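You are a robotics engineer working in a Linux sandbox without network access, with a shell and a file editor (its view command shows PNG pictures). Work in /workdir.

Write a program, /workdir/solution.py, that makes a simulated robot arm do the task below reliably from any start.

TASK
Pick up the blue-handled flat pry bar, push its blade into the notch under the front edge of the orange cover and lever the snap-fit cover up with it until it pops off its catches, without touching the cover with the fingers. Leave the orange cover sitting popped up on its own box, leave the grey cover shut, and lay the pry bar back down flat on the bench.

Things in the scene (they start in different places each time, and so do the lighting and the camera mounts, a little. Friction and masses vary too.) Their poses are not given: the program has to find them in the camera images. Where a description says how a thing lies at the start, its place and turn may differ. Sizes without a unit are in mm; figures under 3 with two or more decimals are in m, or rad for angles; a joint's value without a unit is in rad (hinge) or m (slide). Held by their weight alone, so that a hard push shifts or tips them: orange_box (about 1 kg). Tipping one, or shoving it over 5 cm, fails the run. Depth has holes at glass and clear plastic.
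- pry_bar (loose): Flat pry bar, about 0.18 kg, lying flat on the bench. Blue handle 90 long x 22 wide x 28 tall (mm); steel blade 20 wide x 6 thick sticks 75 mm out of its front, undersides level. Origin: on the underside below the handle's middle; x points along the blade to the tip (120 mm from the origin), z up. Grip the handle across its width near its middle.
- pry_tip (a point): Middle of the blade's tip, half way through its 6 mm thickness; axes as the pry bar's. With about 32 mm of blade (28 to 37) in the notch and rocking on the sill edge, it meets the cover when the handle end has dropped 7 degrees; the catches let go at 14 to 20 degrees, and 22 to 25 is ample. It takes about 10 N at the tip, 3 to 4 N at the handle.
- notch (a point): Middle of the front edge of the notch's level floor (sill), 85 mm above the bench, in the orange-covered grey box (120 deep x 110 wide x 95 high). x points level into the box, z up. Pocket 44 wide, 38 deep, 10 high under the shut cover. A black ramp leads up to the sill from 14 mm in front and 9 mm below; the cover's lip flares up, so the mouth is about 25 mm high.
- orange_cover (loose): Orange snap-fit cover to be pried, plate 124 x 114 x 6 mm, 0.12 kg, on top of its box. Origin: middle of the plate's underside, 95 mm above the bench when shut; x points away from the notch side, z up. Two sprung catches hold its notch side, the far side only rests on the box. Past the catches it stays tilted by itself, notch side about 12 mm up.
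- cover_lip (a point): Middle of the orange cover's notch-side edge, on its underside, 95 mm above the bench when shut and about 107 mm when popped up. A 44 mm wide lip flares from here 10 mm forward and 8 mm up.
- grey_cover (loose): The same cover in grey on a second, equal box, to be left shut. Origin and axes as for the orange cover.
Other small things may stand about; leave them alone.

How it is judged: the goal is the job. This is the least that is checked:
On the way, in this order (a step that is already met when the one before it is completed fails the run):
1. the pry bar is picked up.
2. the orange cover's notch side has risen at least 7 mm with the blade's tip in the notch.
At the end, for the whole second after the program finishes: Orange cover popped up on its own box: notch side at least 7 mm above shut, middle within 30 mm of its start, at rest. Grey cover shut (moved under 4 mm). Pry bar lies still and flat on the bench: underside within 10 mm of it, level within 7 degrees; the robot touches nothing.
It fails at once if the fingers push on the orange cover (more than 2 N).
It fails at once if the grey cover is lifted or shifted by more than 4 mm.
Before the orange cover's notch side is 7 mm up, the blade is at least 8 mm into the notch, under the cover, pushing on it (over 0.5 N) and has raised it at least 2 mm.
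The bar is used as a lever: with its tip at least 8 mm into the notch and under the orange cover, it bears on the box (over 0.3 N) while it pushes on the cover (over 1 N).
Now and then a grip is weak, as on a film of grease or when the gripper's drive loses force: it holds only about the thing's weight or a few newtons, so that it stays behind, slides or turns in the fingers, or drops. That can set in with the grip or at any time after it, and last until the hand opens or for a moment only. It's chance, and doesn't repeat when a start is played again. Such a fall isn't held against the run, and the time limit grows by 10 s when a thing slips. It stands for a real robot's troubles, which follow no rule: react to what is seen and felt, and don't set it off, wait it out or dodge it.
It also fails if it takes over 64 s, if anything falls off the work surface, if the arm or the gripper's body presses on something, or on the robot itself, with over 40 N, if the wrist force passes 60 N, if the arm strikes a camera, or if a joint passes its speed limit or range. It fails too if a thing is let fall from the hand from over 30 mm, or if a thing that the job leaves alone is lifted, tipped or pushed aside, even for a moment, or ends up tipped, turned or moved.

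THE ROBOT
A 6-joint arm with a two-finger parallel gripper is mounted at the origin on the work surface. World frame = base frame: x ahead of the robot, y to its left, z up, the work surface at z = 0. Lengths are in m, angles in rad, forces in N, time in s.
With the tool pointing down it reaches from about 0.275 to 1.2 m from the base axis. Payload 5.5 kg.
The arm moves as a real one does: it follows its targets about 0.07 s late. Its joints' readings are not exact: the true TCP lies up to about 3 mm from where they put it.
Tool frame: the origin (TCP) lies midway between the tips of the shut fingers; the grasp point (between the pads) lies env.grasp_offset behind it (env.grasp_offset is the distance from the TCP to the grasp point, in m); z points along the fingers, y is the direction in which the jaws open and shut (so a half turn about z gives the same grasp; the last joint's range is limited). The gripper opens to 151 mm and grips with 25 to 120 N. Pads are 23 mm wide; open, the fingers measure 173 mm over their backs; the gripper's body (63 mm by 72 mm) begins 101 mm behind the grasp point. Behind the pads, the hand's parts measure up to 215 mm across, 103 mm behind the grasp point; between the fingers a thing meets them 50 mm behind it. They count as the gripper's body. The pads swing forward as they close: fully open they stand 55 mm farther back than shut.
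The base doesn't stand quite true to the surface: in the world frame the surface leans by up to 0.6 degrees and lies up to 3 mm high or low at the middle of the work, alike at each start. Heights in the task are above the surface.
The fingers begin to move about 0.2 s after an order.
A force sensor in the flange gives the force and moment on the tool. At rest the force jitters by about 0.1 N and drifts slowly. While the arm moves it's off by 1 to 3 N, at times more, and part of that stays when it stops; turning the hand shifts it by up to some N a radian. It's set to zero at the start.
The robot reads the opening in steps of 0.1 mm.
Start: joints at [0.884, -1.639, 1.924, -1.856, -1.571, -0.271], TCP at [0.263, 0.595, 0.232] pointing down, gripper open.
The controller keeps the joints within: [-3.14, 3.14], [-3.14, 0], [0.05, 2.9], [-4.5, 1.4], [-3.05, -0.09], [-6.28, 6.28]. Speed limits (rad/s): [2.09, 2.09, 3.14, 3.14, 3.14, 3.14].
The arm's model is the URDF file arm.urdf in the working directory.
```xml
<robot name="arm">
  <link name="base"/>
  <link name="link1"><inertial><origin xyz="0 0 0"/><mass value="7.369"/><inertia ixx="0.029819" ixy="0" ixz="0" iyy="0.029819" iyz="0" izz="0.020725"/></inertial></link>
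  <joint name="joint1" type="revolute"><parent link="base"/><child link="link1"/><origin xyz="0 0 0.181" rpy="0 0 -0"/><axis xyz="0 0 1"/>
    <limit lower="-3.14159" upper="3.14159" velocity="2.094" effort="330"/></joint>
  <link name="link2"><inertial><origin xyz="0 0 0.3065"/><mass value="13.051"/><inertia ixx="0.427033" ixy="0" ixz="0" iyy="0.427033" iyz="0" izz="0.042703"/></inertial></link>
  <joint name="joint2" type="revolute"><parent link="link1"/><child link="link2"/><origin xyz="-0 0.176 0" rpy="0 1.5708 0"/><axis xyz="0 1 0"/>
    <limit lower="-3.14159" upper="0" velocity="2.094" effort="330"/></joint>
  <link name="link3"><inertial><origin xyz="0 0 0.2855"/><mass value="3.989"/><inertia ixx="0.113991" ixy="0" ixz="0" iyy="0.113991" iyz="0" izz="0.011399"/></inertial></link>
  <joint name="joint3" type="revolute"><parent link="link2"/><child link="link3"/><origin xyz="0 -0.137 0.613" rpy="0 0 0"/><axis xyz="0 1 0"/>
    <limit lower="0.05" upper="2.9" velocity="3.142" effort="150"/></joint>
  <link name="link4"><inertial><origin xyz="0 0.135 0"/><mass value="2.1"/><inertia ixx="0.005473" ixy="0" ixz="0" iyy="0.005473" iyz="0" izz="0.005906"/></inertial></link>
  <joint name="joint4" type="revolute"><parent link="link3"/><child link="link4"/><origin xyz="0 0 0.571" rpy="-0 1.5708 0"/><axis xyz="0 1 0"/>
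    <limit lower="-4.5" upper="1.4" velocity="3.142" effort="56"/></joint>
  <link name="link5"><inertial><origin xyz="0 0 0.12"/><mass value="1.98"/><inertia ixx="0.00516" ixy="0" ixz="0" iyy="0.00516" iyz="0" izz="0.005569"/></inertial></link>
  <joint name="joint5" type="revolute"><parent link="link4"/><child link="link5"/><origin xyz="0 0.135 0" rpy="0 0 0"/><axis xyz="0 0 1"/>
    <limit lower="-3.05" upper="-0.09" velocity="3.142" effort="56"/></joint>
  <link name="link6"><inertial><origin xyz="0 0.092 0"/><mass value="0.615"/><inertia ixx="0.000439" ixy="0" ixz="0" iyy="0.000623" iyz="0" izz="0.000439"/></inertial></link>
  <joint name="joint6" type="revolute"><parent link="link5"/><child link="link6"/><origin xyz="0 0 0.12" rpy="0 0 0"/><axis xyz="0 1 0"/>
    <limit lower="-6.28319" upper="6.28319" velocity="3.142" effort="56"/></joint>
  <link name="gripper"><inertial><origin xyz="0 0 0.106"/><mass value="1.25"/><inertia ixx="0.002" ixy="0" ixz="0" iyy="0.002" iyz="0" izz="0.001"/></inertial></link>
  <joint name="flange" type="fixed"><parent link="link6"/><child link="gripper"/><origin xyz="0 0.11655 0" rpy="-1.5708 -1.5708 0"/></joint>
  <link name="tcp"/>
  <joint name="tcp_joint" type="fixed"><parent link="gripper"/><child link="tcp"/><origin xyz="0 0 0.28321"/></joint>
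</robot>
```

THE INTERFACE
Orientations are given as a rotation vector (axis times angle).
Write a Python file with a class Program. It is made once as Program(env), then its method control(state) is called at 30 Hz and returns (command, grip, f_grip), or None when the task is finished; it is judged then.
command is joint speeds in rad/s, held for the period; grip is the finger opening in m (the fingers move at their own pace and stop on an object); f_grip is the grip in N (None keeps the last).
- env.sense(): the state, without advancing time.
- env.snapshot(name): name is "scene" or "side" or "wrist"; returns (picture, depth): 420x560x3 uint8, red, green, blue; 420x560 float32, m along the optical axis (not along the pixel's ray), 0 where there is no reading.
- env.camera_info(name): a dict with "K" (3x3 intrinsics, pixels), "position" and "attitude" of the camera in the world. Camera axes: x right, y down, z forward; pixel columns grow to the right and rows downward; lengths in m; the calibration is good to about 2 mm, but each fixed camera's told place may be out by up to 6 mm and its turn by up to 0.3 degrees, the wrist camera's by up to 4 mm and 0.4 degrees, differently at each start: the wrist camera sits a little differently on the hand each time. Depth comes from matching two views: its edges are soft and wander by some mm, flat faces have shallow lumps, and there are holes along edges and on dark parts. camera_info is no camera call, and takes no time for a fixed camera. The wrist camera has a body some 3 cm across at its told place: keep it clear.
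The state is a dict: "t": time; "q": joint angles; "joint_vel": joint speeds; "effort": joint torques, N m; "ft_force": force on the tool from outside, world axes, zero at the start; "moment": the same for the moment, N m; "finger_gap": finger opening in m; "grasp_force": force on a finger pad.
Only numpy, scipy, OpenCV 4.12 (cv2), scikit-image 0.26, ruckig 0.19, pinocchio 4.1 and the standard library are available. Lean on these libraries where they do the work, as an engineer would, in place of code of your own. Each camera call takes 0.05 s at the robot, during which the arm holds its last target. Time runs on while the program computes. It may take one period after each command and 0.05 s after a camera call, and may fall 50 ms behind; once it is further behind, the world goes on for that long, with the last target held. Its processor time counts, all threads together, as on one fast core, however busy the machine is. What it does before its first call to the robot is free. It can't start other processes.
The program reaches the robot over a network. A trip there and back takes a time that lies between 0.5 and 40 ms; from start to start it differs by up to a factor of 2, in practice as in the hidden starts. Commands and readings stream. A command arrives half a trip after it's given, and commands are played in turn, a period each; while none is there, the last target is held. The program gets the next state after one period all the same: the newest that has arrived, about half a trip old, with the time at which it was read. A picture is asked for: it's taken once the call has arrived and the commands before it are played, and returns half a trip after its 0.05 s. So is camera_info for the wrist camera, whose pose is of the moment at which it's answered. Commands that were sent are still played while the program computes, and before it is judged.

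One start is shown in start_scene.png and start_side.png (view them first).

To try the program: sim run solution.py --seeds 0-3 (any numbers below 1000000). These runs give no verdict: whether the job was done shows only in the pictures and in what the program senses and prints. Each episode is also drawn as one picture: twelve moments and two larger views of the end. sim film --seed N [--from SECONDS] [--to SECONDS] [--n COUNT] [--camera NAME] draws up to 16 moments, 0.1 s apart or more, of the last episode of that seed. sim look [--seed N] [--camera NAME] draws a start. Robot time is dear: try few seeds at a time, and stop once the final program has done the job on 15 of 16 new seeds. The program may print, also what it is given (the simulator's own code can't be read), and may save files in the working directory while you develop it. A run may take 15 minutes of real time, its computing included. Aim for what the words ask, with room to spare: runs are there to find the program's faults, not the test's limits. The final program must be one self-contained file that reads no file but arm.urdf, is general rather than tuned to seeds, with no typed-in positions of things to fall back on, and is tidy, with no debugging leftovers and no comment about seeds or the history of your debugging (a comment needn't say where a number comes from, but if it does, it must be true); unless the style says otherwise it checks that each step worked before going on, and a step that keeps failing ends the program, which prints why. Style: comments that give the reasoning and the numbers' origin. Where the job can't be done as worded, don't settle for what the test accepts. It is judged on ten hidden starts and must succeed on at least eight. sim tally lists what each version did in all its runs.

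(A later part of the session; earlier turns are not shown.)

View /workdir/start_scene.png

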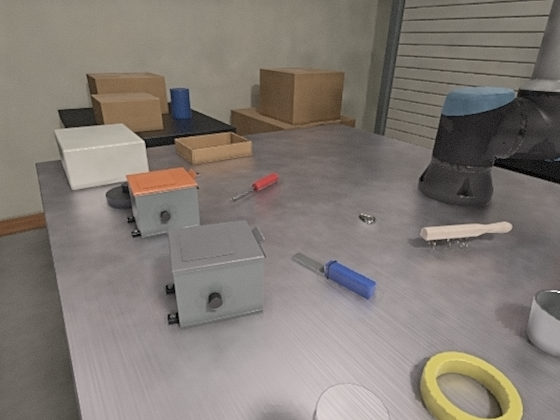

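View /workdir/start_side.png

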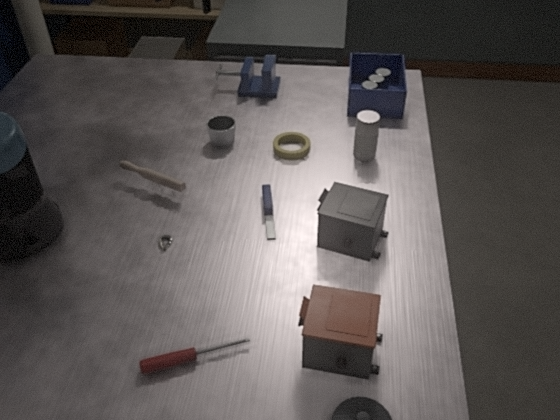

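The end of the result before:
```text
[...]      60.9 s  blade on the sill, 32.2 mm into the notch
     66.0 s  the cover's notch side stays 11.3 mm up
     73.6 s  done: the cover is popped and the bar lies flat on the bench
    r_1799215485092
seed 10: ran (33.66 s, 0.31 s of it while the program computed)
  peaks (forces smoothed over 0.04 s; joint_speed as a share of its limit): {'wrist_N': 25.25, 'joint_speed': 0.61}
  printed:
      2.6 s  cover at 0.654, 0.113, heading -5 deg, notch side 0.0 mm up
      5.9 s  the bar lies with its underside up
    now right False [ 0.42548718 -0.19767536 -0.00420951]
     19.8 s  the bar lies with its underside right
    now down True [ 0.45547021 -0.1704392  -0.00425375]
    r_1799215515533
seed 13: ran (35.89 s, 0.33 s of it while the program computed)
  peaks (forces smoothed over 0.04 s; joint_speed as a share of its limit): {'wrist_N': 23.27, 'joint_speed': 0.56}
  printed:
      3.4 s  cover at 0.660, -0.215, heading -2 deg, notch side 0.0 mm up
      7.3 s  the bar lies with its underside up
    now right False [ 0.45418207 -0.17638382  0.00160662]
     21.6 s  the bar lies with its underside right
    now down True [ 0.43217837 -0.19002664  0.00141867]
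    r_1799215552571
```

```bash
cd /workdir; cat solution.py | sed -n '1,62p;235,520p'
```

```bash
cd /workdir; sed -n '520,800p' solution.py; awk 'length>120{print FILENAME": "FNR": "length}' solution.py
```

```text
"""Pop the orange snap-fit cover with the pry bar, then lay the bar down again.

The fixed cameras only say where to look. The cover, the bar on the bench and the bar in the
hand are all measured with the wrist camera. The cover is measured with the hand turned as it
will be at the notch, so the camera's mounting error is the same for blade and notch and cancels.

The job is written as generators that yield one joint target per control period.
Units are m, rad, N and s. A positive pitch lowers a frame's x axis.
"""
from collections import deque

import cv2
import numpy as np
import pinocchio as pin
import ruckig
from scipy.optimize import least_squares
from scipy.spatial import KDTree
from scipy.spatial.transform import Rotation

DT = 1 / 30

# Sizes from the task. The bar's origin is on its underside, below the handle's middle.
HANDLE_END, HANDLE_TOP, HANDLE_WIDTH = 0.045, 0.028, 0.022
TIP, BLADE_TOP = 0.120, 0.006
COVER_HALF = np.array([0.062, 0.057])
COVER_TOP = 0.101                      # 95 mm box and 6 mm plate
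SILL_X, SILL_Z = -0.060, 0.085         # from the box's middle and from the bench
LIP_HALF_WIDTH = 0.022

DEPTH = 0.032                          # blade in the notch, as the task advises (28 to 37 mm)
PLAY = 0.002                           # centres the 6 mm blade in the 10 mm pocket
STANDOFF = 0.030                       # tip before the sill: 16 mm clear of the ramp
LEVER_ANGLE = np.radians(24)           # the task calls 22 to 25 degrees ample
HANDLE_PUSH = 4.0                      # a free lever needs 3 to 4 N at the handle
POPPED_RISE = 0.008                    # a popped cover stands about 12 mm up, 7 mm is required

# The wrist moment puts the bar's centre of mass about 20 mm ahead of the handle's middle. A grip
# near it keeps the bar level even when weak. Fingertips 7 mm up clear the bench despite the
# camera's 4 mm error. Tool x points along the blade, so that the camera sees the blade.
DOWN = pin.SE3(np.diag([1.0, -1.0, -1.0]), np.zeros(3))
GRIP = pin.SE3(DOWN.rotation, np.array([0.016, 0.0, 0.007]))
GRIP_FORCE = 80.0
FIRM_FORCE = 0.8 * GRIP_FORCE          # a sound grip reads a little over the ordered force
WIDE_OPEN = 0.150                      # takes the fingers out of the camera's view
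AJAR = 0.044                           # 11 mm each side of the handle: slim next to a box
EMPTY_GAP = 0.010                      # the squeezed handle reads about 17 mm

CARRY_HEIGHT = 0.135                   # the covers' lips reach about 110 mm, 120 mm when popped
LOOK_HEIGHT = 0.190                    # TCP height at which the camera sees a whole cover or bar
HOVER = 0.125                          # TCP above the bar: all of it shows between the fingers
# A dropped bar may lie on its side or back. From its side it topples flat past about 46 degrees
# (centre of mass about 11 mm from both faces). With a steeper lean or a deeper bite, the 11 mm
# thick fingertip would meet the bench before the bar's edge does.
ROLL_ANGLE = np.radians(50)
ROLL_BITE = 0.008

ATTEMPTS = 6
LATE = 57.0                            # of the 64 s allowed, the rest is too short for one more look


class Setback(Exception):
    """A step did not work, and another try may."""
        x, y, z = local(pose, points).T
        ahead = (x > HANDLE_END + 0.007) & (x < TIP - 0.005)
        blade = ahead & (np.abs(y) < 0.018) & (np.abs(z - BLADE_TOP) < min(tolerance, 0.003))
        handle = blue & (np.abs(x) < HANDLE_END - 0.005) & (np.abs(y) < 0.018) & (np.abs(z - HANDLE_TOP) < tolerance)
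        if (handle & spine).sum() < 100:
            return pose, 0.0
        # Only the blade's first 30 mm are counted: the rest may be under the cover.
        # It must also stand above its flanks, or the bench would pass for it when the bar is on its side.
        root = ahead & (x < HANDLE_END + 0.030) & (z < HANDLE_TOP + 0.010)
        level, flanks = np.abs(z - BLADE_TOP) < tolerance, (np.abs(y) > 0.016) & (np.abs(y) < 0.030)
        share = np.subtract(*((root & part & level).sum() / max((root & part).sum(), 100) for part in (spine, flanks)))
        both = handle | blade
        turn, aside = np.polyfit(x[both], y[both], 1)
        both &= spine
        slope, above = np.polyfit(x[both], z[both] - np.where(handle[both], HANDLE_TOP, BLADE_TOP), 1)
        pose = frame(pose.act(np.array([0, aside, above])), yaw_of(pose) + turn, pitch_of(pose) - slope)
    return pose, share


def handles_in(picture, near):
    """Points of the blue things within 0.3 m of a place."""
    mask = picture.blue & picture.valid & (np.linalg.norm(picture.points - near, axis=2) < 0.3)
    return [picture.points[blob] for blob in picture.blobs(erode(mask, 3), 400)[:4]]


def fit_bar(picture, near):
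    """Pose of the bar, right way up; None if not seen so."""
    for handle in handles_in(picture, near):
        pose = fit_handle(handle)
        close = picture.valid & (np.linalg.norm(picture.points - pose.translation, axis=2) < 0.16)
        ends = (pose, frame(pose.translation, yaw_of(pose) + np.pi, -pitch_of(pose)))
        pose, share = max((fit_blade(end, picture.points[close], picture.blue[close]) for end in ends),
                          key=lambda fit: fit[1])
        if share > 0.5:
            return pose
    return None


def fit_rolled_bar(picture, near):
    """A bar on its side or back: a level frame on the bench below the handle's middle, x along the
    blade, and where the underside faces ("left", "right" or "up"); None if not seen so."""
    for handle in handles_in(picture, near):
        pose = fit_handle(handle)
        bench = picture.bench_height(pose.translation)
        top = pose.translation[2] + HANDLE_TOP - bench
        if abs(pitch_of(pose)) > 0.08 or not HANDLE_WIDTH - 0.004 < top < HANDLE_TOP + 0.004:
            continue
        pose = frame([*pose.translation[:2], bench], yaw_of(pose))
        x, y, z = local(pose, picture.points[picture.valid]).T
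        raised = (np.abs(y) < 0.020) & (z > 0.013) & (z < top + 0.004)
        blades = {end: raised & (end * x > HANDLE_END + 0.015) & (end * x < TIP - 0.010) for end in (1, -1)}
        end = max(blades, key=lambda end: blades[end].sum())
        if blades[end].sum() < 150:
            continue
        # The blade is flush with the underside, so it shows on which side that is.
        aside = end * np.median(y[blades[end]])
        rear = np.percentile(end * local(pose, handle)[:, 0], 0.5)
        pose = pose * frame(yaw=0 if end > 0 else np.pi) * shift(rear + HANDLE_END)
        return pose, "up" if abs(aside) < 0.005 else "left" if aside > 0 else "right"
    return None


def cover_front(picture, notch):
    """From the strip of cover that is in view at the notch: how far its front edge has been
    pushed in and how far it has risen; None if not seen."""
    top = COVER_TOP - SILL_Z

    def beside_lip(points):
        y = np.abs(local(notch, points)[..., 1])
        return (y > LIP_HALF_WIDTH + 0.008) & (y < COVER_HALF[1] - 0.008)

    # The fingers mirror the cover's colour, so the cover is also told by its height and size.
    x, _, z = np.moveaxis(local(notch, picture.points), 2, 0)
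    blobs = picture.blobs(picture.orange & picture.valid & (np.abs(z - top - 0.010) < 0.016) & (x > -0.025), 2500)
    if not blobs:
        return None
    face = erode(blobs[0], 5) & beside_lip(picture.points)
    if face.sum() < 300:
        return None
    plane = fit_plane(picture.points[face])
    points = picture.on_plane(picture.orange & ~erode(~blobs[0], 11), plane)
    edge = np.percentile(local(notch, points[beside_lip(points)])[:, 0], 0.5)
    x, y, _ = notch.act(np.array([edge, 0.0, 0.0]))
    return edge - (-COVER_HALF[0] - SILL_X), plane @ [x, y, 1] - notch.translation[2] - top


class Arm:
    """Kinematics from the URDF."""

    def __init__(self):
        self.model = pin.buildModelFromUrdf("arm.urdf")
        self.data = self.model.createData()
        self.tcp = self.model.getFrameId("tcp")

    def pose(self, q):
        pin.framesForwardKinematics(self.model, self.data, q)
        return self.data.oMf[self.tcp].copy()

    def solve(self, pose, q):
        for _ in range(30):
            error = pin.log(self.pose(q).actInv(pose)).vector
            if np.abs(error).max() < 1e-6:
                return q
            q = q + np.linalg.solve(pin.computeFrameJacobian(self.model, self.data, q, self.tcp), error)
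        raise Failure("a pose is out of the arm's reach")

    def in_range(self, q):
        return np.all(q > self.model.lowerPositionLimit + 0.02) and np.all(q < self.model.upperPositionLimit - 0.02)


class ForceSensor:
    """The wrist force without its offset, which is fixed in the sensor and so turns with the hand."""

    def __init__(self):
        self.recent = deque(maxlen=5)
        self.unloaded = []
        self.offset = np.zeros(3)
        self.zero = np.zeros(3)

    def feed(self, rotation, force):
        self.recent.append((rotation, np.array(force)))

    def mean(self, count):
        return np.mean([force - rotation @ self.offset for rotation, force in list(self.recent)[-count:]], axis=0)

    def learn(self):
        """Refit the offset. Call at rest with the hand empty."""
        self.unloaded.append((self.recent[-1][0], np.mean([force for _, force in self.recent], axis=0)))
        rotations, forces = (np.array(column) for column in zip(*self.unloaded))
        turns, changes = (rotations - rotations.mean(axis=0)).reshape(-1, 3), (forces - forces.mean(axis=0)).ravel()
        self.offset = np.linalg.solve(turns.T @ turns + 0.01 * np.eye(3), turns.T @ changes)
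        self.tare()

    def tare(self):
        self.zero = self.mean(5)

    def read(self):
        return self.mean(2) - self.zero


class Program:
    def __init__(self, env):
        self.env = env
        self.arm = Arm()
        self.sensor = ForceSensor()
        self.state = env.sense()
        self.target = np.array(self.state["q"])
        self.opening = WIDE_OPEN
        self.held = None          # the bar in the hand's frame, while it is held
        self.bar = None           # the loose bar as last seen
        self.underside = None     # where its underside then faced
        self.flat = False         # whether it then lay flat on the bench
        self.home = None          # where the bar lay at the start: a place known to be free
        self.clutter = None       # points of all that stood on the bench at the start
        self.notch = None
        self.shut_height = None
        self.popped = False
        self.cover_unsure = False  # the cover or its box may not be as last measured
        self.steps = self.job()

    def control(self, state):
        self.state = state
        self.sensor.feed(self.hand().rotation, state["ft_force"])
        try:
            target = next(self.steps, None)
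        except Failure as failure:
            self.say(f"giving up: {failure}")
            return None
        if target is None:
            return None
        speeds, self.target = (target - self.target) / DT, target
        return speeds, self.opening, GRIP_FORCE

    def say(self, text):
        print(f"{self.state['t']:5.1f} s  {text}")

    # Motion

    def hand(self):
        return self.arm.pose(self.state["q"])

    def aim(self):
        return self.arm.pose(self.target)

    def wait(self, seconds):
        for _ in range(round(seconds / DT)):
            yield self.target

    def path(self, goal, pivot):
        """Hand poses for s from 0 to 1: the pivot (in the hand's frame) goes straight while the
        hand turns about it. Also returns the distance and the angle."""
        start = self.aim()
        first, last = start.act(pivot), goal.act(pivot)
        turn = pin.log3(goal.rotation @ start.rotation.T)
        if abs(turn[2]) > 1.5 and abs(self.target[5] - turn[2]) > 4.5:    # go round the other way: joint 6 ends at 6.28
            turn *= 1 - 2 * np.pi / np.linalg.norm(turn)

        def pose(s):
            rotation = pin.exp3(s * turn) @ start.rotation
            return pin.SE3(rotation, first + s * (last - first) - rotation @ pivot)

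        return pose, max(np.linalg.norm(last - first), 1e-4), max(np.linalg.norm(turn), 1e-4)

    def move(self, goal, speed=0.4, spin=1.8, pivot=np.zeros(3), limit=15.0, until=None, give=None):
        """Move the hand to a pose. Returns True if until() stopped it early. A force over the limit
        or a lost bar stops it with a Setback. give(force) is a velocity by which the hand yields."""
        pose, distance, angle = self.path(goal, pivot)
        joints = [self.target]
        for s in np.linspace(0.1, 1, 10):
            joints.append(self.arm.solve(pose(s), joints[-1]))
        if not all(self.arm.in_range(q) for q in joints):
            raise Failure("a move would pass a joint's range")
        joint_time = (10 * np.abs(np.diff(joints, axis=0)) / (0.75 * self.arm.model.velocityLimit)).max()

        timer, plan, now = ruckig.Ruckig(1, DT), ruckig.InputParameter(1), ruckig.OutputParameter(1)
        rate = 1 / max(distance / speed, angle / spin, joint_time)
        ramp = min(1.0 / distance, 5.0 / angle, rate / 0.15)      # 1 m/s2 adds only a tenth to the bar's weight
        plan.current_position, plan.target_position = [0.0], [1.0]
        plan.max_velocity, plan.max_acceleration, plan.max_jerk = [rate], [ramp], [ramp / 0.1]

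        yielded, trouble, stopped, running = np.zeros(3), None, False, True
        while running:
            force = self.sensor.read()
            if not stopped:
                if self.held is not None and self.state["finger_gap"] < EMPTY_GAP:
                    trouble = "the bar slid out of the fingers"
                elif np.linalg.norm(force) > limit or np.linalg.norm(yielded) > 0.008:
                    trouble = f"unexpected contact ({np.linalg.norm(force):.0f} N, gave way {1000 * np.linalg.norm(yielded):.0f} mm)"
                if trouble or (until and until()):
                    stopped = True
                    plan.control_interface = ruckig.ControlInterface.Velocity
                    plan.max_acceleration, plan.max_jerk = [3 * ramp], [3 * ramp / DT]
            if give:
                yielded += give(force) * DT
            running = timer.update(plan, now) == ruckig.Result.Working
            now.pass_to_input(plan)
            yield self.arm.solve(shift(*yielded) * pose(now.new_position[0]), self.target)
        if trouble:
            raise Setback(trouble)
        return stopped

    def travel(self, goal, height, **options):
        """Rise to a height, cross over, and end above the goal. Returns True if stopped early."""
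        if self.aim().translation[2] < height - 0.01 and (yield from self.move(at_height(self.aim(), height), **options)):
            return True
        return (yield from self.move(at_height(goal, height), **options))

    def move_bar(self, bar, **options):
        return (yield from self.move(bar * self.held.inverse(), **options))

    def carry(self, bar):
        """Take the bar, level, to above a place, over everything on the bench. A bar that falls
        at speed tumbles, so the hand brakes when the grip weakens and goes on slowly."""
        goal = at_height(bar, CARRY_HEIGHT) * self.held.inverse()
        if self.grip_weak():
            yield from self.travel(goal, goal.translation[2], speed=0.15, spin=1.0)
        elif (yield from self.travel(goal, goal.translation[2], speed=0.3, until=self.grip_weak)):
            raise Setback("the pad force fell on the way")

    @staticmethod
    def compliance(deadband, push=0.0):
        """A yielding law for move(). Against the bench the arm has a stiffness of about 18 N/mm and
        the loop lags by about 0.15 s, so 0.3 mm/s per N stays stable."""
        def give(force):
            error = force - [0.0, 0.0, push]
            return 0.0003 * (error - np.clip(error, -np.array(deadband), deadband))
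        return give

    # Looking

    def snap(self, camera):
        return Picture(*self.env.snapshot(camera), self.env.camera_info(camera))

    def look(self):
        yield from self.wait(0.27)     # the arm settles and the force sensor gets readings at rest
        return self.snap("wrist")

    def look_down(self, place, yaw):
        """With the empty hand pointing down, the clear part of the view is centred 35 mm along tool x."""
        self.opening = WIDE_OPEN
        yield from self.travel(frame(place, yaw) * shift(-0.035) * DOWN, LOOK_HEIGHT)
        picture = yield from self.look()
        self.sensor.learn()
        return picture

    def inspect_cover(self, place, yaw):
```

```text
    def inspect_cover(self, place, yaw):
        """Measure the cover from above, with the hand turned as it will be at the notch."""
        for _ in range(ATTEMPTS):
            picture = yield from self.look_down(place, yaw)
            cover = fit_cover(picture)
            if cover is None:
                place = next(iter(cover_sightings(picture)), place)
                continue
            askew = abs(np.angle(np.exp(1j * (yaw_of(cover) - yaw))))
            place, yaw = cover.translation, yaw_of(cover)
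            if askew < 0.15:           # leaves at most 0.6 mm of the camera's 4 mm error
                break
        else:
            raise Failure("the wrist camera cannot make out the orange cover")
        front = cover.act(np.array([-COVER_HALF[0], 0.0, 0.0]))[2]
        if self.shut_height is None:
            self.shut_height = front
        rise = front - self.shut_height
        self.popped, self.cover_unsure = rise > POPPED_RISE, False
        self.notch = frame([*place[:2], self.shut_height], yaw) * shift(SILL_X, 0, SILL_Z - COVER_TOP)
        self.say(f"cover at {place[0]:.3f}, {place[1]:.3f}, heading {np.degrees(yaw):.0f} deg, notch side {1000 * rise:.1f} mm up")

    def find_bar(self, places):
        """Look for the bar at the places, then wherever the fixed cameras see a blue handle, then
        in front of the box."""
        def candidates():
            yield from places
            seen = handle_sightings(self.snap("scene")) + handle_sightings(self.snap("side"))
            yield from by_nearness(seen, self.notch.translation)[:2]
            for side in (0.0, 0.25, -0.25):
                yield self.notch.act(np.array([-TIP, side, 0.0]))

        for place in candidates():
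            picture = yield from self.look_down(place, yaw_of(self.aim()))
            if self.note_bar(picture, place):
                return
        raise Failure("the pry bar is nowhere to be seen")

    def note_bar(self, picture, near):
        """Remember how the loose bar lies. Returns whether the picture shows it."""
        bar = fit_bar(picture, near)
        found = fit_rolled_bar(picture, near) if bar is None else (bar, "down")
        if found is not None:
            self.bar, self.underside = found
            above = self.bar.translation[2] - picture.bench_height(self.bar.translation)
            self.flat = self.underside == "down" and abs(above) < 0.004 and abs(pitch_of(self.bar)) < np.radians(3)
        return found is not None

    def inspect_grip(self):
        """Measure the bar in the hand. Returns the picture, and whether the bar has slipped."""
        picture = yield from self.look()
        hand = self.hand()
        bar = fit_bar(picture, hand.translation) if self.state["finger_gap"] > EMPTY_GAP else None
        if bar is None:
            return picture, True
        before, self.held = self.held, hand.actInv(bar)
        change = before.actInv(self.held)
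        # Closing fingers centre the bar sideways; a weak grip shows along the pads or as a tilt.
        slid = np.hypot(*(change.act(GRIP.translation) - GRIP.translation)[[0, 2]])
        tilt = abs(pitch_of(change))
        slipped = slid > 0.004 or tilt > np.radians(2.5)
        if slipped:
            self.say(f"the bar moved in the fingers by {1000 * slid:.1f} mm and {np.degrees(tilt):.1f} deg")
        return picture, slipped

    def grip_weak(self):
        return self.state["grasp_force"] < FIRM_FORCE

    def require_grip(self):
        picture, slipped = yield from self.inspect_grip()
        if slipped or self.grip_weak():
            raise Setback(f"the grip is not firm (pad force {self.state['grasp_force']:.0f} N)")
        return picture

    # The steps of the job

    def blade_at(self, depth, lift=PLAY):
        """The level bar with its tip so far past the sill's edge."""
        return self.notch * shift(depth - TIP, 0, lift)

    def in_notch(self):
        x, y, z = self.notch.actInv((self.hand() * self.held).act(np.array([TIP, 0.0, 0.0])))
        return -STANDOFF + 0.005 < x < -2 * SILL_X and abs(y) < COVER_HALF[1] and -0.03 < z < 0.025

    def depth(self):
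        """Length of blade past the sill's edge."""
        return TIP - (self.hand() * self.held).actInv(self.notch.translation)[0]

    def grip(self):
        """The hand in the loose bar's frame. It follows a leaning bar only as far as it tilts for
        levering: any further and the arm would fold onto itself at a near box."""
        pitch = pitch_of(self.bar)
        excess = pitch - np.clip(pitch, -LEVER_ANGLE, LEVER_ANGLE)
        return frame(GRIP.translation, pitch=-excess) * DOWN

    def approach(self):
        """Hover over the bar, turned as for the grip, and look again: the first view may have been partial."""
        self.opening = AJAR
        above = shift(z=HOVER) * self.bar * self.grip()
        offset = self.aim().actInv(above)
        if np.linalg.norm(offset.translation) > 0.02 or np.linalg.norm(pin.log3(offset.rotation)) > 0.1:
            yield from self.move(above)
            self.note_bar((yield from self.look()), self.bar.translation)
            self.sensor.learn()
        if self.home is None:
            self.home = self.bar

    def grasp(self, grip, width):
        yield from self.move(shift(z=0.028) * self.bar * grip, speed=0.25, limit=10.0)
        yield from self.move(self.bar * grip, speed=0.06, limit=10.0)
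        self.opening = 0.0
        yield from self.wait(0.6)
        if not EMPTY_GAP < self.state["finger_gap"] < width + 0.004:
            raise Setback("the fingers did not close on the handle")
        self.held = grip.inverse()
        if not self.in_notch():
            # The pads swing forward as they close and press the bar on the bench with up to 20 N.
            yield from self.move(shift(z=0.02) * self.aim(), speed=0.08, limit=35.0, until=self.grip_weak)

    def pick_up(self):
        yield from self.grasp(self.grip(), HANDLE_WIDTH)
        yield from self.require_grip()
        self.sensor.tare()

    def room_to_roll(self, lean):
        """The place and heading, in reach, that leave the bar and the leaning hand the most room."""
        # Balls round the bar, and round the fingers, the body, the camera and the wrist.
        bar_balls = np.array([[x, 0, 0.02, 0.03] for x in (-0.04, 0.0, 0.04, 0.08, 0.12)])
        hand_balls = np.array([[0, 0, -0.07, 0.05], [0, 0, -0.14, 0.05], [0, 0, -0.21, 0.05],
                               [0.083, 0.019, -0.222, 0.03], [0, 0, -0.30, 0.06], [0, 0, -0.40, 0.08]])
        x, y, z = local(self.home, self.clutter).T
        bar_itself = (x > -HANDLE_END - 0.02) & (x < TIP) & (np.abs(y) < 0.035) & (z < 0.045)
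        clutter = KDTree(self.clutter[~bar_itself])

        def room(place):
            return min(clutter.query(pose.act(ball[:3]))[0] - ball[3]
                       for pose, balls in ((place, bar_balls), (place * lean, hand_balls)) for ball in balls)

        middles = (self.home.act(np.array([0.037, 0.0, 0.0])), self.notch.act(np.array([-0.13, 0.0, 0.0])))
        places = [frame([*middle[:2], self.home.translation[2]], yaw) * shift(-0.037)
                  for middle in middles for yaw in np.radians(range(0, 360, 15))]
        for place in sorted(places, key=room, reverse=True):
            wrist = (place * lean).act(hand_balls[-1, :3])
            if room(place) > 0.01 and np.hypot(*wrist[:2]) > 0.42:      # nearer, the arm folds onto itself
                return place
        raise Failure("there is no room to turn the bar over")

    def turn_over(self):
        """Give a rolled bar a quarter turn towards its underside: set it down on its edge, past its
        balance, and draw the fingers away so that it topples."""
        self.say(f"the bar lies with its underside {self.underside}")
        top, width = (HANDLE_TOP, HANDLE_WIDTH) if self.underside == "up" else (HANDLE_WIDTH, HANDLE_TOP)
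        side = -1 if self.underside == "right" else 1
        grip = at_height(GRIP, top - ROLL_BITE)
        lean = frame(roll=-side * ROLL_ANGLE) * shift(y=-side * width / 2) * grip
        place = self.room_to_roll(lean)
        yield from self.grasp(grip, width)
        if self.grip_weak():
            raise Setback("the grip on the rolled bar is not firm")
        yield from self.carry(place)
        yield from self.move(shift(z=0.04) * place * lean, speed=0.25, spin=1.0)
        yield from self.wait(0.2)
        yield from self.touch_down(shift(z=0.003) * place * lean, doubt=0.008)
        # The edge must stay on the bench, or the bar rocks back. The lower finger opens towards the
        # bench too, so the fingers part slowly while the hand keeps a light push.
        self.held, press = None, self.compliance([30.0, 30.0, 0.0], push=4.0)
        for opening in [*np.linspace(self.state["finger_gap"], width + 0.002, 24), *[width + 0.002] * 6]:
            self.opening = opening
            yield self.arm.solve(shift(*press(self.sensor.read()) * DT) * self.aim(), self.target)
        away = 0.05 * side * place.rotation[:, 1]
        yield from self.move(shift(*away[:2], 0.006) * self.aim(), speed=0.06, limit=30.0)
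        yield from self.move(shift(z=0.06) * self.aim())
        self.opening = AJAR
        place = place * shift(y=side * top / 2)
        yield from self.move(shift(z=HOVER) * place * GRIP, spin=1.2)
        if not self.note_bar((yield from self.look()), place.translation):
            yield from self.find_bar([place.translation])

    def insert(self):
        if not self.in_notch():
            yield from self.carry(self.blade_at(-STANDOFF))
            yield from self.move_bar(self.blade_at(-STANDOFF), speed=0.15, limit=8.0)
            yield from self.require_grip()
        self.cover_unsure = True
        for _ in range(2):
            yield from self.level_blade()
            yield from self.seat_blade()
            self.say(f"blade on the sill, {1000 * self.depth():.1f} mm into the notch")
            if abs(self.depth() - DEPTH) < 0.003:
                return
        raise Setback("the blade is not at the right depth")

    def seat_blade(self):
        """Push the blade in, lower it onto the sill, and measure grip and notch in one picture."""
        self.sensor.tare()
        # The box weighs about 10 N, so a few N would push it along.
        blocked = yield from self.move_bar(self.blade_at(DEPTH), speed=0.04, give=self.compliance([1.5] * 3),
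                                           until=lambda: self.sensor.read() @ self.notch.rotation[:, 0] < -3.5)
        if blocked and self.depth() < DEPTH - 0.003:
            raise Setback("the blade met something on its way in")
        # The pocket leaves the blade 2 mm above the sill; 3 mm more allow for the camera's errors.
        seated = yield from self.move(shift(z=-PLAY - 0.003) * self.aim(), speed=0.003,
                                      until=lambda: self.sensor.read()[2] > HANDLE_PUSH / 2)
        front = cover_front((yield from self.require_grip()), self.notch)
        if front is None or not seated:
            raise Setback("the blade does not rest on the sill")
        self.notch = self.notch * shift(front[0])

    def lever(self):
        """Rock the bar on the sill's edge. The hand keeps pushing the handle down, so the sill
        carries that push and the cover's, and small errors in the pivot do no harm."""
        pushes = deque([HANDLE_PUSH], maxlen=15)

        def push_lost():
            """Half a second without resistance: the handle is sliding through the fingers."""
            pushes.append(self.sensor.read()[2])
            return max(pushes) < HANDLE_PUSH / 3

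        hand = self.aim()
        goal = self.notch * frame(pitch=-LEVER_ANGLE) * self.notch.actInv(hand)
        # The sensor's offset along the fingers is not learnt and shows sideways as the hand tilts,
        # hence the wide horizontal deadband.
        if (yield from self.move(goal, spin=0.15, pivot=hand.actInv(self.notch.translation), limit=25.0,
                                 until=push_lost, give=self.compliance([3.0, 3.0, 0.0], HANDLE_PUSH))):
            raise Setback("the handle gives no resistance")

    def level_blade(self):
        """Turn the bar about the sill's edge until it is level, in line with the pocket and clear of its floor."""
        yield from self.move_bar(self.blade_at(min(self.depth(), DEPTH)), speed=0.03, spin=0.45, limit=30.0,
                                 pivot=self.hand().actInv(self.notch.translation), give=self.compliance([3.0] * 3))

    def withdraw(self):
        """Take the load off the cover, see whether it stays up, and back out."""
        if self.depth() > 0:
            yield from self.level_blade()
            picture, _ = yield from self.inspect_grip()
            front = cover_front(picture, self.notch)
            if front is not None:
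                self.popped = front[1] > POPPED_RISE
                self.cover_unsure = self.popped or abs(front[0]) > 0.003 or self.depth() < DEPTH - 0.004
                self.say(f"the cover's notch side stays {1000 * front[1]:.1f} mm up")
        back = -(self.depth() + STANDOFF) * self.notch.rotation[:, 0]
        yield from self.move(shift(*back) * self.aim(), speed=0.08, limit=25.0, give=self.compliance([3.0] * 3))

    def lay_down(self):
        """Set the bar down, levelled by how it now sits in the hand: straight back if it has only
        just been lifted, or else where it lay at the start."""
        place = self.bar
        if np.linalg.norm((self.hand() * self.held).translation - place.translation) > 0.03 or abs(pitch_of(place)) > 0.05:
            place = self.home
            yield from self.carry(place)
            yield from self.move_bar(shift(z=0.025) * place, speed=0.25)
            yield from self.inspect_grip()
        # A bar that has slid up between the pads leaves the fingertips to meet the bench first.
        goal = place * self.held.inverse()
        yield from self.touch_down(at_height(goal, max(goal.translation[2], place.translation[2] + 0.005)), doubt=0.004)

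    def touch_down(self, goal, doubt):
        """Lower the hand until the bench is felt, slowly within the doubt about its height:
        stopping from 5 mm/s costs 10 to 20 N."""
        def landed():
            return self.sensor.read()[2] > 3.0

        self.sensor.tare()
        if self.aim().translation[2] > goal.translation[2] + doubt:
            if (yield from self.move(shift(z=doubt) * goal, speed=0.04, until=landed, limit=25.0)):
                return
        yield from self.move(shift(z=-doubt) * goal, speed=0.005, until=landed, limit=25.0)

    def put_away(self):
        """From wherever the last step ended: get the bar onto the bench and the hand clear, and
        see how the bar lies."""
        for _ in range(ATTEMPTS):
            if self.held is None or self.state["finger_gap"] < EMPTY_GAP:
                break
            try:
                yield from self.inspect_grip()
                if self.in_notch():
                    yield from self.withdraw()
                yield from self.lay_down()
                break
solution.py: 462: 133
solution.py: 478: 122
solution.py: 540: 131
solution.py: 768: 123
```

```bash
cd /workdir; python3 - <<'E'
s=open('solution.py').read()
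def rep(a,b):
    global s
    assert a in s,a;s=s.replace(a,b)
rep("CARRY_HEIGHT = 0.135","CARRY_HEIGHT = 0.140")
rep("between the fingers\n# A dropped","between the fingers\n\n# A dropped")
rep("        if abs(turn[2]) > 1.5 and abs(self.target[5] - turn[2]) > 4.5:    # go round the other way: joint 6 ends at 6.28\n",
    "        # Joint 6 ends at 6.28 rad, so a big turn that would bring it near goes round the other way.\n        if abs(turn[2]) > 1.5 and abs(self.target[5] - turn[2]) > 4.5:\n")
rep('''                elif np.linalg.norm(force) > limit or np.linalg.norm(yielded) > 0.008:
                    trouble = f"unexpected contact ({np.linalg.norm(force):.0f} N, gave way {1000 * np.linalg.norm(yielded):.0f} mm)"
''','''                elif np.linalg.norm(force) > limit:
                    trouble = f"unexpected contact of {np.linalg.norm(force):.0f} N"
                elif np.linalg.norm(yielded) > 0.008:
                    trouble = "the hand had to give way by over 8 mm"
''')
rep('''        if self.aim().translation[2] < height - 0.01 and (yield from self.move(at_height(self.aim(), height), **options)):
            return True
''','''        if self.aim().translation[2] < height - 0.01:
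            if (yield from self.move(at_height(self.aim(), height), **options)):
                return True
''')
rep('''            self.shut_height = front
''','''            self.shut_height, self.cover_start = front, place
        if np.linalg.norm(place - self.cover_start) > COVER_SHIFT:
            raise Failure("the orange cover has left its place")
''')
rep("        self.shut_height = None\n","        self.shut_height = None   # of the top of the cover's front edge\n        self.cover_start = None\n")
rep("7 mm is required\n","7 mm is required\nCOVER_SHIFT = 0.030                    # the most the task lets the cover's middle move\n")
rep('''heading {np.degrees(yaw):.0f} deg, notch side''','''heading {np.degrees(yaw):.0f} deg, "
                 f"notch side''')
rep('''        if np.linalg.norm((self.hand() * self.held).translation - place.translation) > 0.03 or abs(pitch_of(place)) > 0.05:
''','''        moved = np.linalg.norm((self.hand() * self.held).translation - place.translation)
        if moved > 0.03 or abs(pitch_of(place)) > 0.05:
''')
rep('''    def blade_at(self, depth, lift=PLAY):
        """The level bar with its tip so far past the sill's edge."""
        return self.notch * shift(depth - TIP, 0, lift)''','''    def blade_at(self, depth):
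        """The level bar, in line with the pocket, with its tip so far past the sill's edge."""
        return self.notch * shift(depth - TIP, 0, PLAY)''')
open('solution.py','w').write(s)
E
sim run solution.py --seeds 100-107
```

```text
seed 100: ran (33.55 s, 0.59 s of it while the program computed)
  peaks (forces smoothed over 0.04 s; joint_speed as a share of its limit): {'wrist_N': 18.56, 'joint_speed': 0.64}
  printed:
      2.4 s  cover at 0.623, 0.183, heading -8 deg, notch side 0.0 mm up
     16.0 s  blade on the sill, 32.1 mm into the notch
     21.1 s  the cover's notch side stays 11.8 mm up
     32.2 s  cover at 0.625, 0.183, heading -8 deg, notch side 11.9 mm up
     32.2 s  done: the cover is popped and the bar lies flat on the bench
seed 101: ran (34.88 s, 0.58 s of it while the program computed)
  peaks (forces smoothed over 0.04 s; joint_speed as a share of its limit): {'wrist_N': 19.76, 'joint_speed': 0.59}
  printed:
      3.0 s  cover at 0.759, -0.007, heading 7 deg, notch side 0.0 mm up
     17.1 s  blade on the sill, 31.5 mm into the notch
     22.2 s  the cover's notch side stays 10.9 mm up
     33.5 s  cover at 0.761, -0.006, heading 7 deg, notch side 12.0 mm up
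     33.5 s  done: the cover is popped and the bar lies flat on the bench
seed 102: ran (31.48 s, 0.57 s of it while the program computed)
  peaks (forces smoothed over 0.04 s; joint_speed as a share of its limit): {'wrist_N': 17.18, 'joint_speed': 0.6}
  printed:
      2.5 s  cover at 0.695, 0.214, heading -1 deg, notch side 0.0 mm up
     15.1 s  blade on the sill, 32.1 mm into the notch
     20.1 s  the cover's notch side stays 11.6 mm up
     30.1 s  cover at 0.697, 0.214, heading -1 deg, notch side 12.0 mm up
     30.1 s  done: the cover is popped and the bar lies flat on the bench
seed 103: ran (34.75 s, 0.6 s of it while the program computed)
  peaks (forces smoothed over 0.04 s; joint_speed as a share of its limit): {'wrist_N': 17.74, 'joint_speed': 0.7}
  printed:
      4.3 s  cover at 0.733, -0.229, heading 13 deg, notch side 0.0 mm up
     17.9 s  blade on the sill, 31.7 mm into the notch
     22.9 s  the cover's notch side stays 11.1 mm up
     33.4 s  cover at 0.735, -0.229, heading 14 deg, notch side 11.8 mm up
     33.4 s  done: the cover is popped and the bar lies flat on the bench
seed 104: ran (32.02 s, 0.6 s of it while the program computed)
  peaks (forces smoothed over 0.04 s; joint_speed as a share of its limit): {'wrist_N': 21.58, 'joint_speed': 0.67}
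  printed:
      2.5 s  cover at 0.648, 0.153, heading -5 deg, notch side 0.0 mm up
     15.3 s  blade on the sill, 31.8 mm into the notch
     20.4 s  the cover's notch side stays 11.8 mm up
     30.6 s  cover at 0.651, 0.153, heading -5 deg, notch side 11.9 mm up
     30.6 s  done: the cover is popped and the bar lies flat on the bench
seed 105: ran (32.82 s, 0.62 s of it while the program computed)
  peaks (forces smoothed over 0.04 s; joint_speed as a share of its limit): {'wrist_N': 18.67, 'joint_speed': 0.63}
  printed:
      2.8 s  cover at 0.770, 0.085, heading 5 deg, notch side 0.0 mm up
     16.0 s  blade on the sill, 31.4 mm into the notch
     21.1 s  the cover's notch side stays 11.4 mm up
     31.5 s  cover at 0.774, 0.086, heading 4 deg, notch side 11.9 mm up
     31.5 s  done: the cover is popped and the bar lies flat on the bench
seed 106: ran (32.19 s, 0.58 s of it while the program computed)
  peaks (forces smoothed over 0.04 s; joint_speed as a share of its limit): {'wrist_N': 17.64, 'joint_speed': 0.41}
  printed:
      3.2 s  cover at 0.762, -0.124, heading 3 deg, notch side 0.0 mm up
     15.8 s  blade on the sill, 32.2 mm into the notch
     20.9 s  the cover's notch side stays 11.6 mm up
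     30.8 s  cover at 0.765, -0.124, heading 3 deg, notch side 11.8 mm up
     30.8 s  done: the cover is popped and the bar lies flat on the bench
seed 107: ran (31.92 s, 0.61 s of it while the program computed)
  peaks (forces smoothed over 0.04 s; joint_speed as a share of its limit): {'wrist_N': 19.4, 'joint_speed': 0.41}
  printed:
      3.2 s  cover at 0.685, 0.249, heading 11 deg, notch side 0.0 mm up
     15.5 s  blade on the sill, 32.7 mm into the notch
     20.6 s  the cover's notch side stays 11.7 mm up
     30.6 s  cover at 0.687, 0.249, heading 11 deg, notch side 11.9 mm up
     30.6 s  done: the cover is popped and the bar lies flat on the bench
seed 100 drawn, picture: /workdir/pics/film_53_100.png
seed 101 drawn, picture: /workdir/pics/film_53_101.png
seed 102 drawn, picture: /workdir/pics/film_53_102.png
seed 103 drawn, picture: /workdir/pics/film_53_103.png
seed 104 drawn, picture: /workdir/pics/film_53_104.png
seed 105 drawn, picture: /workdir/pics/film_53_105.png
seed 106 drawn, picture: /workdir/pics/film_53_106.png
seed 107 drawn, picture: /workdir/pics/film_53_107.png
8 run
```

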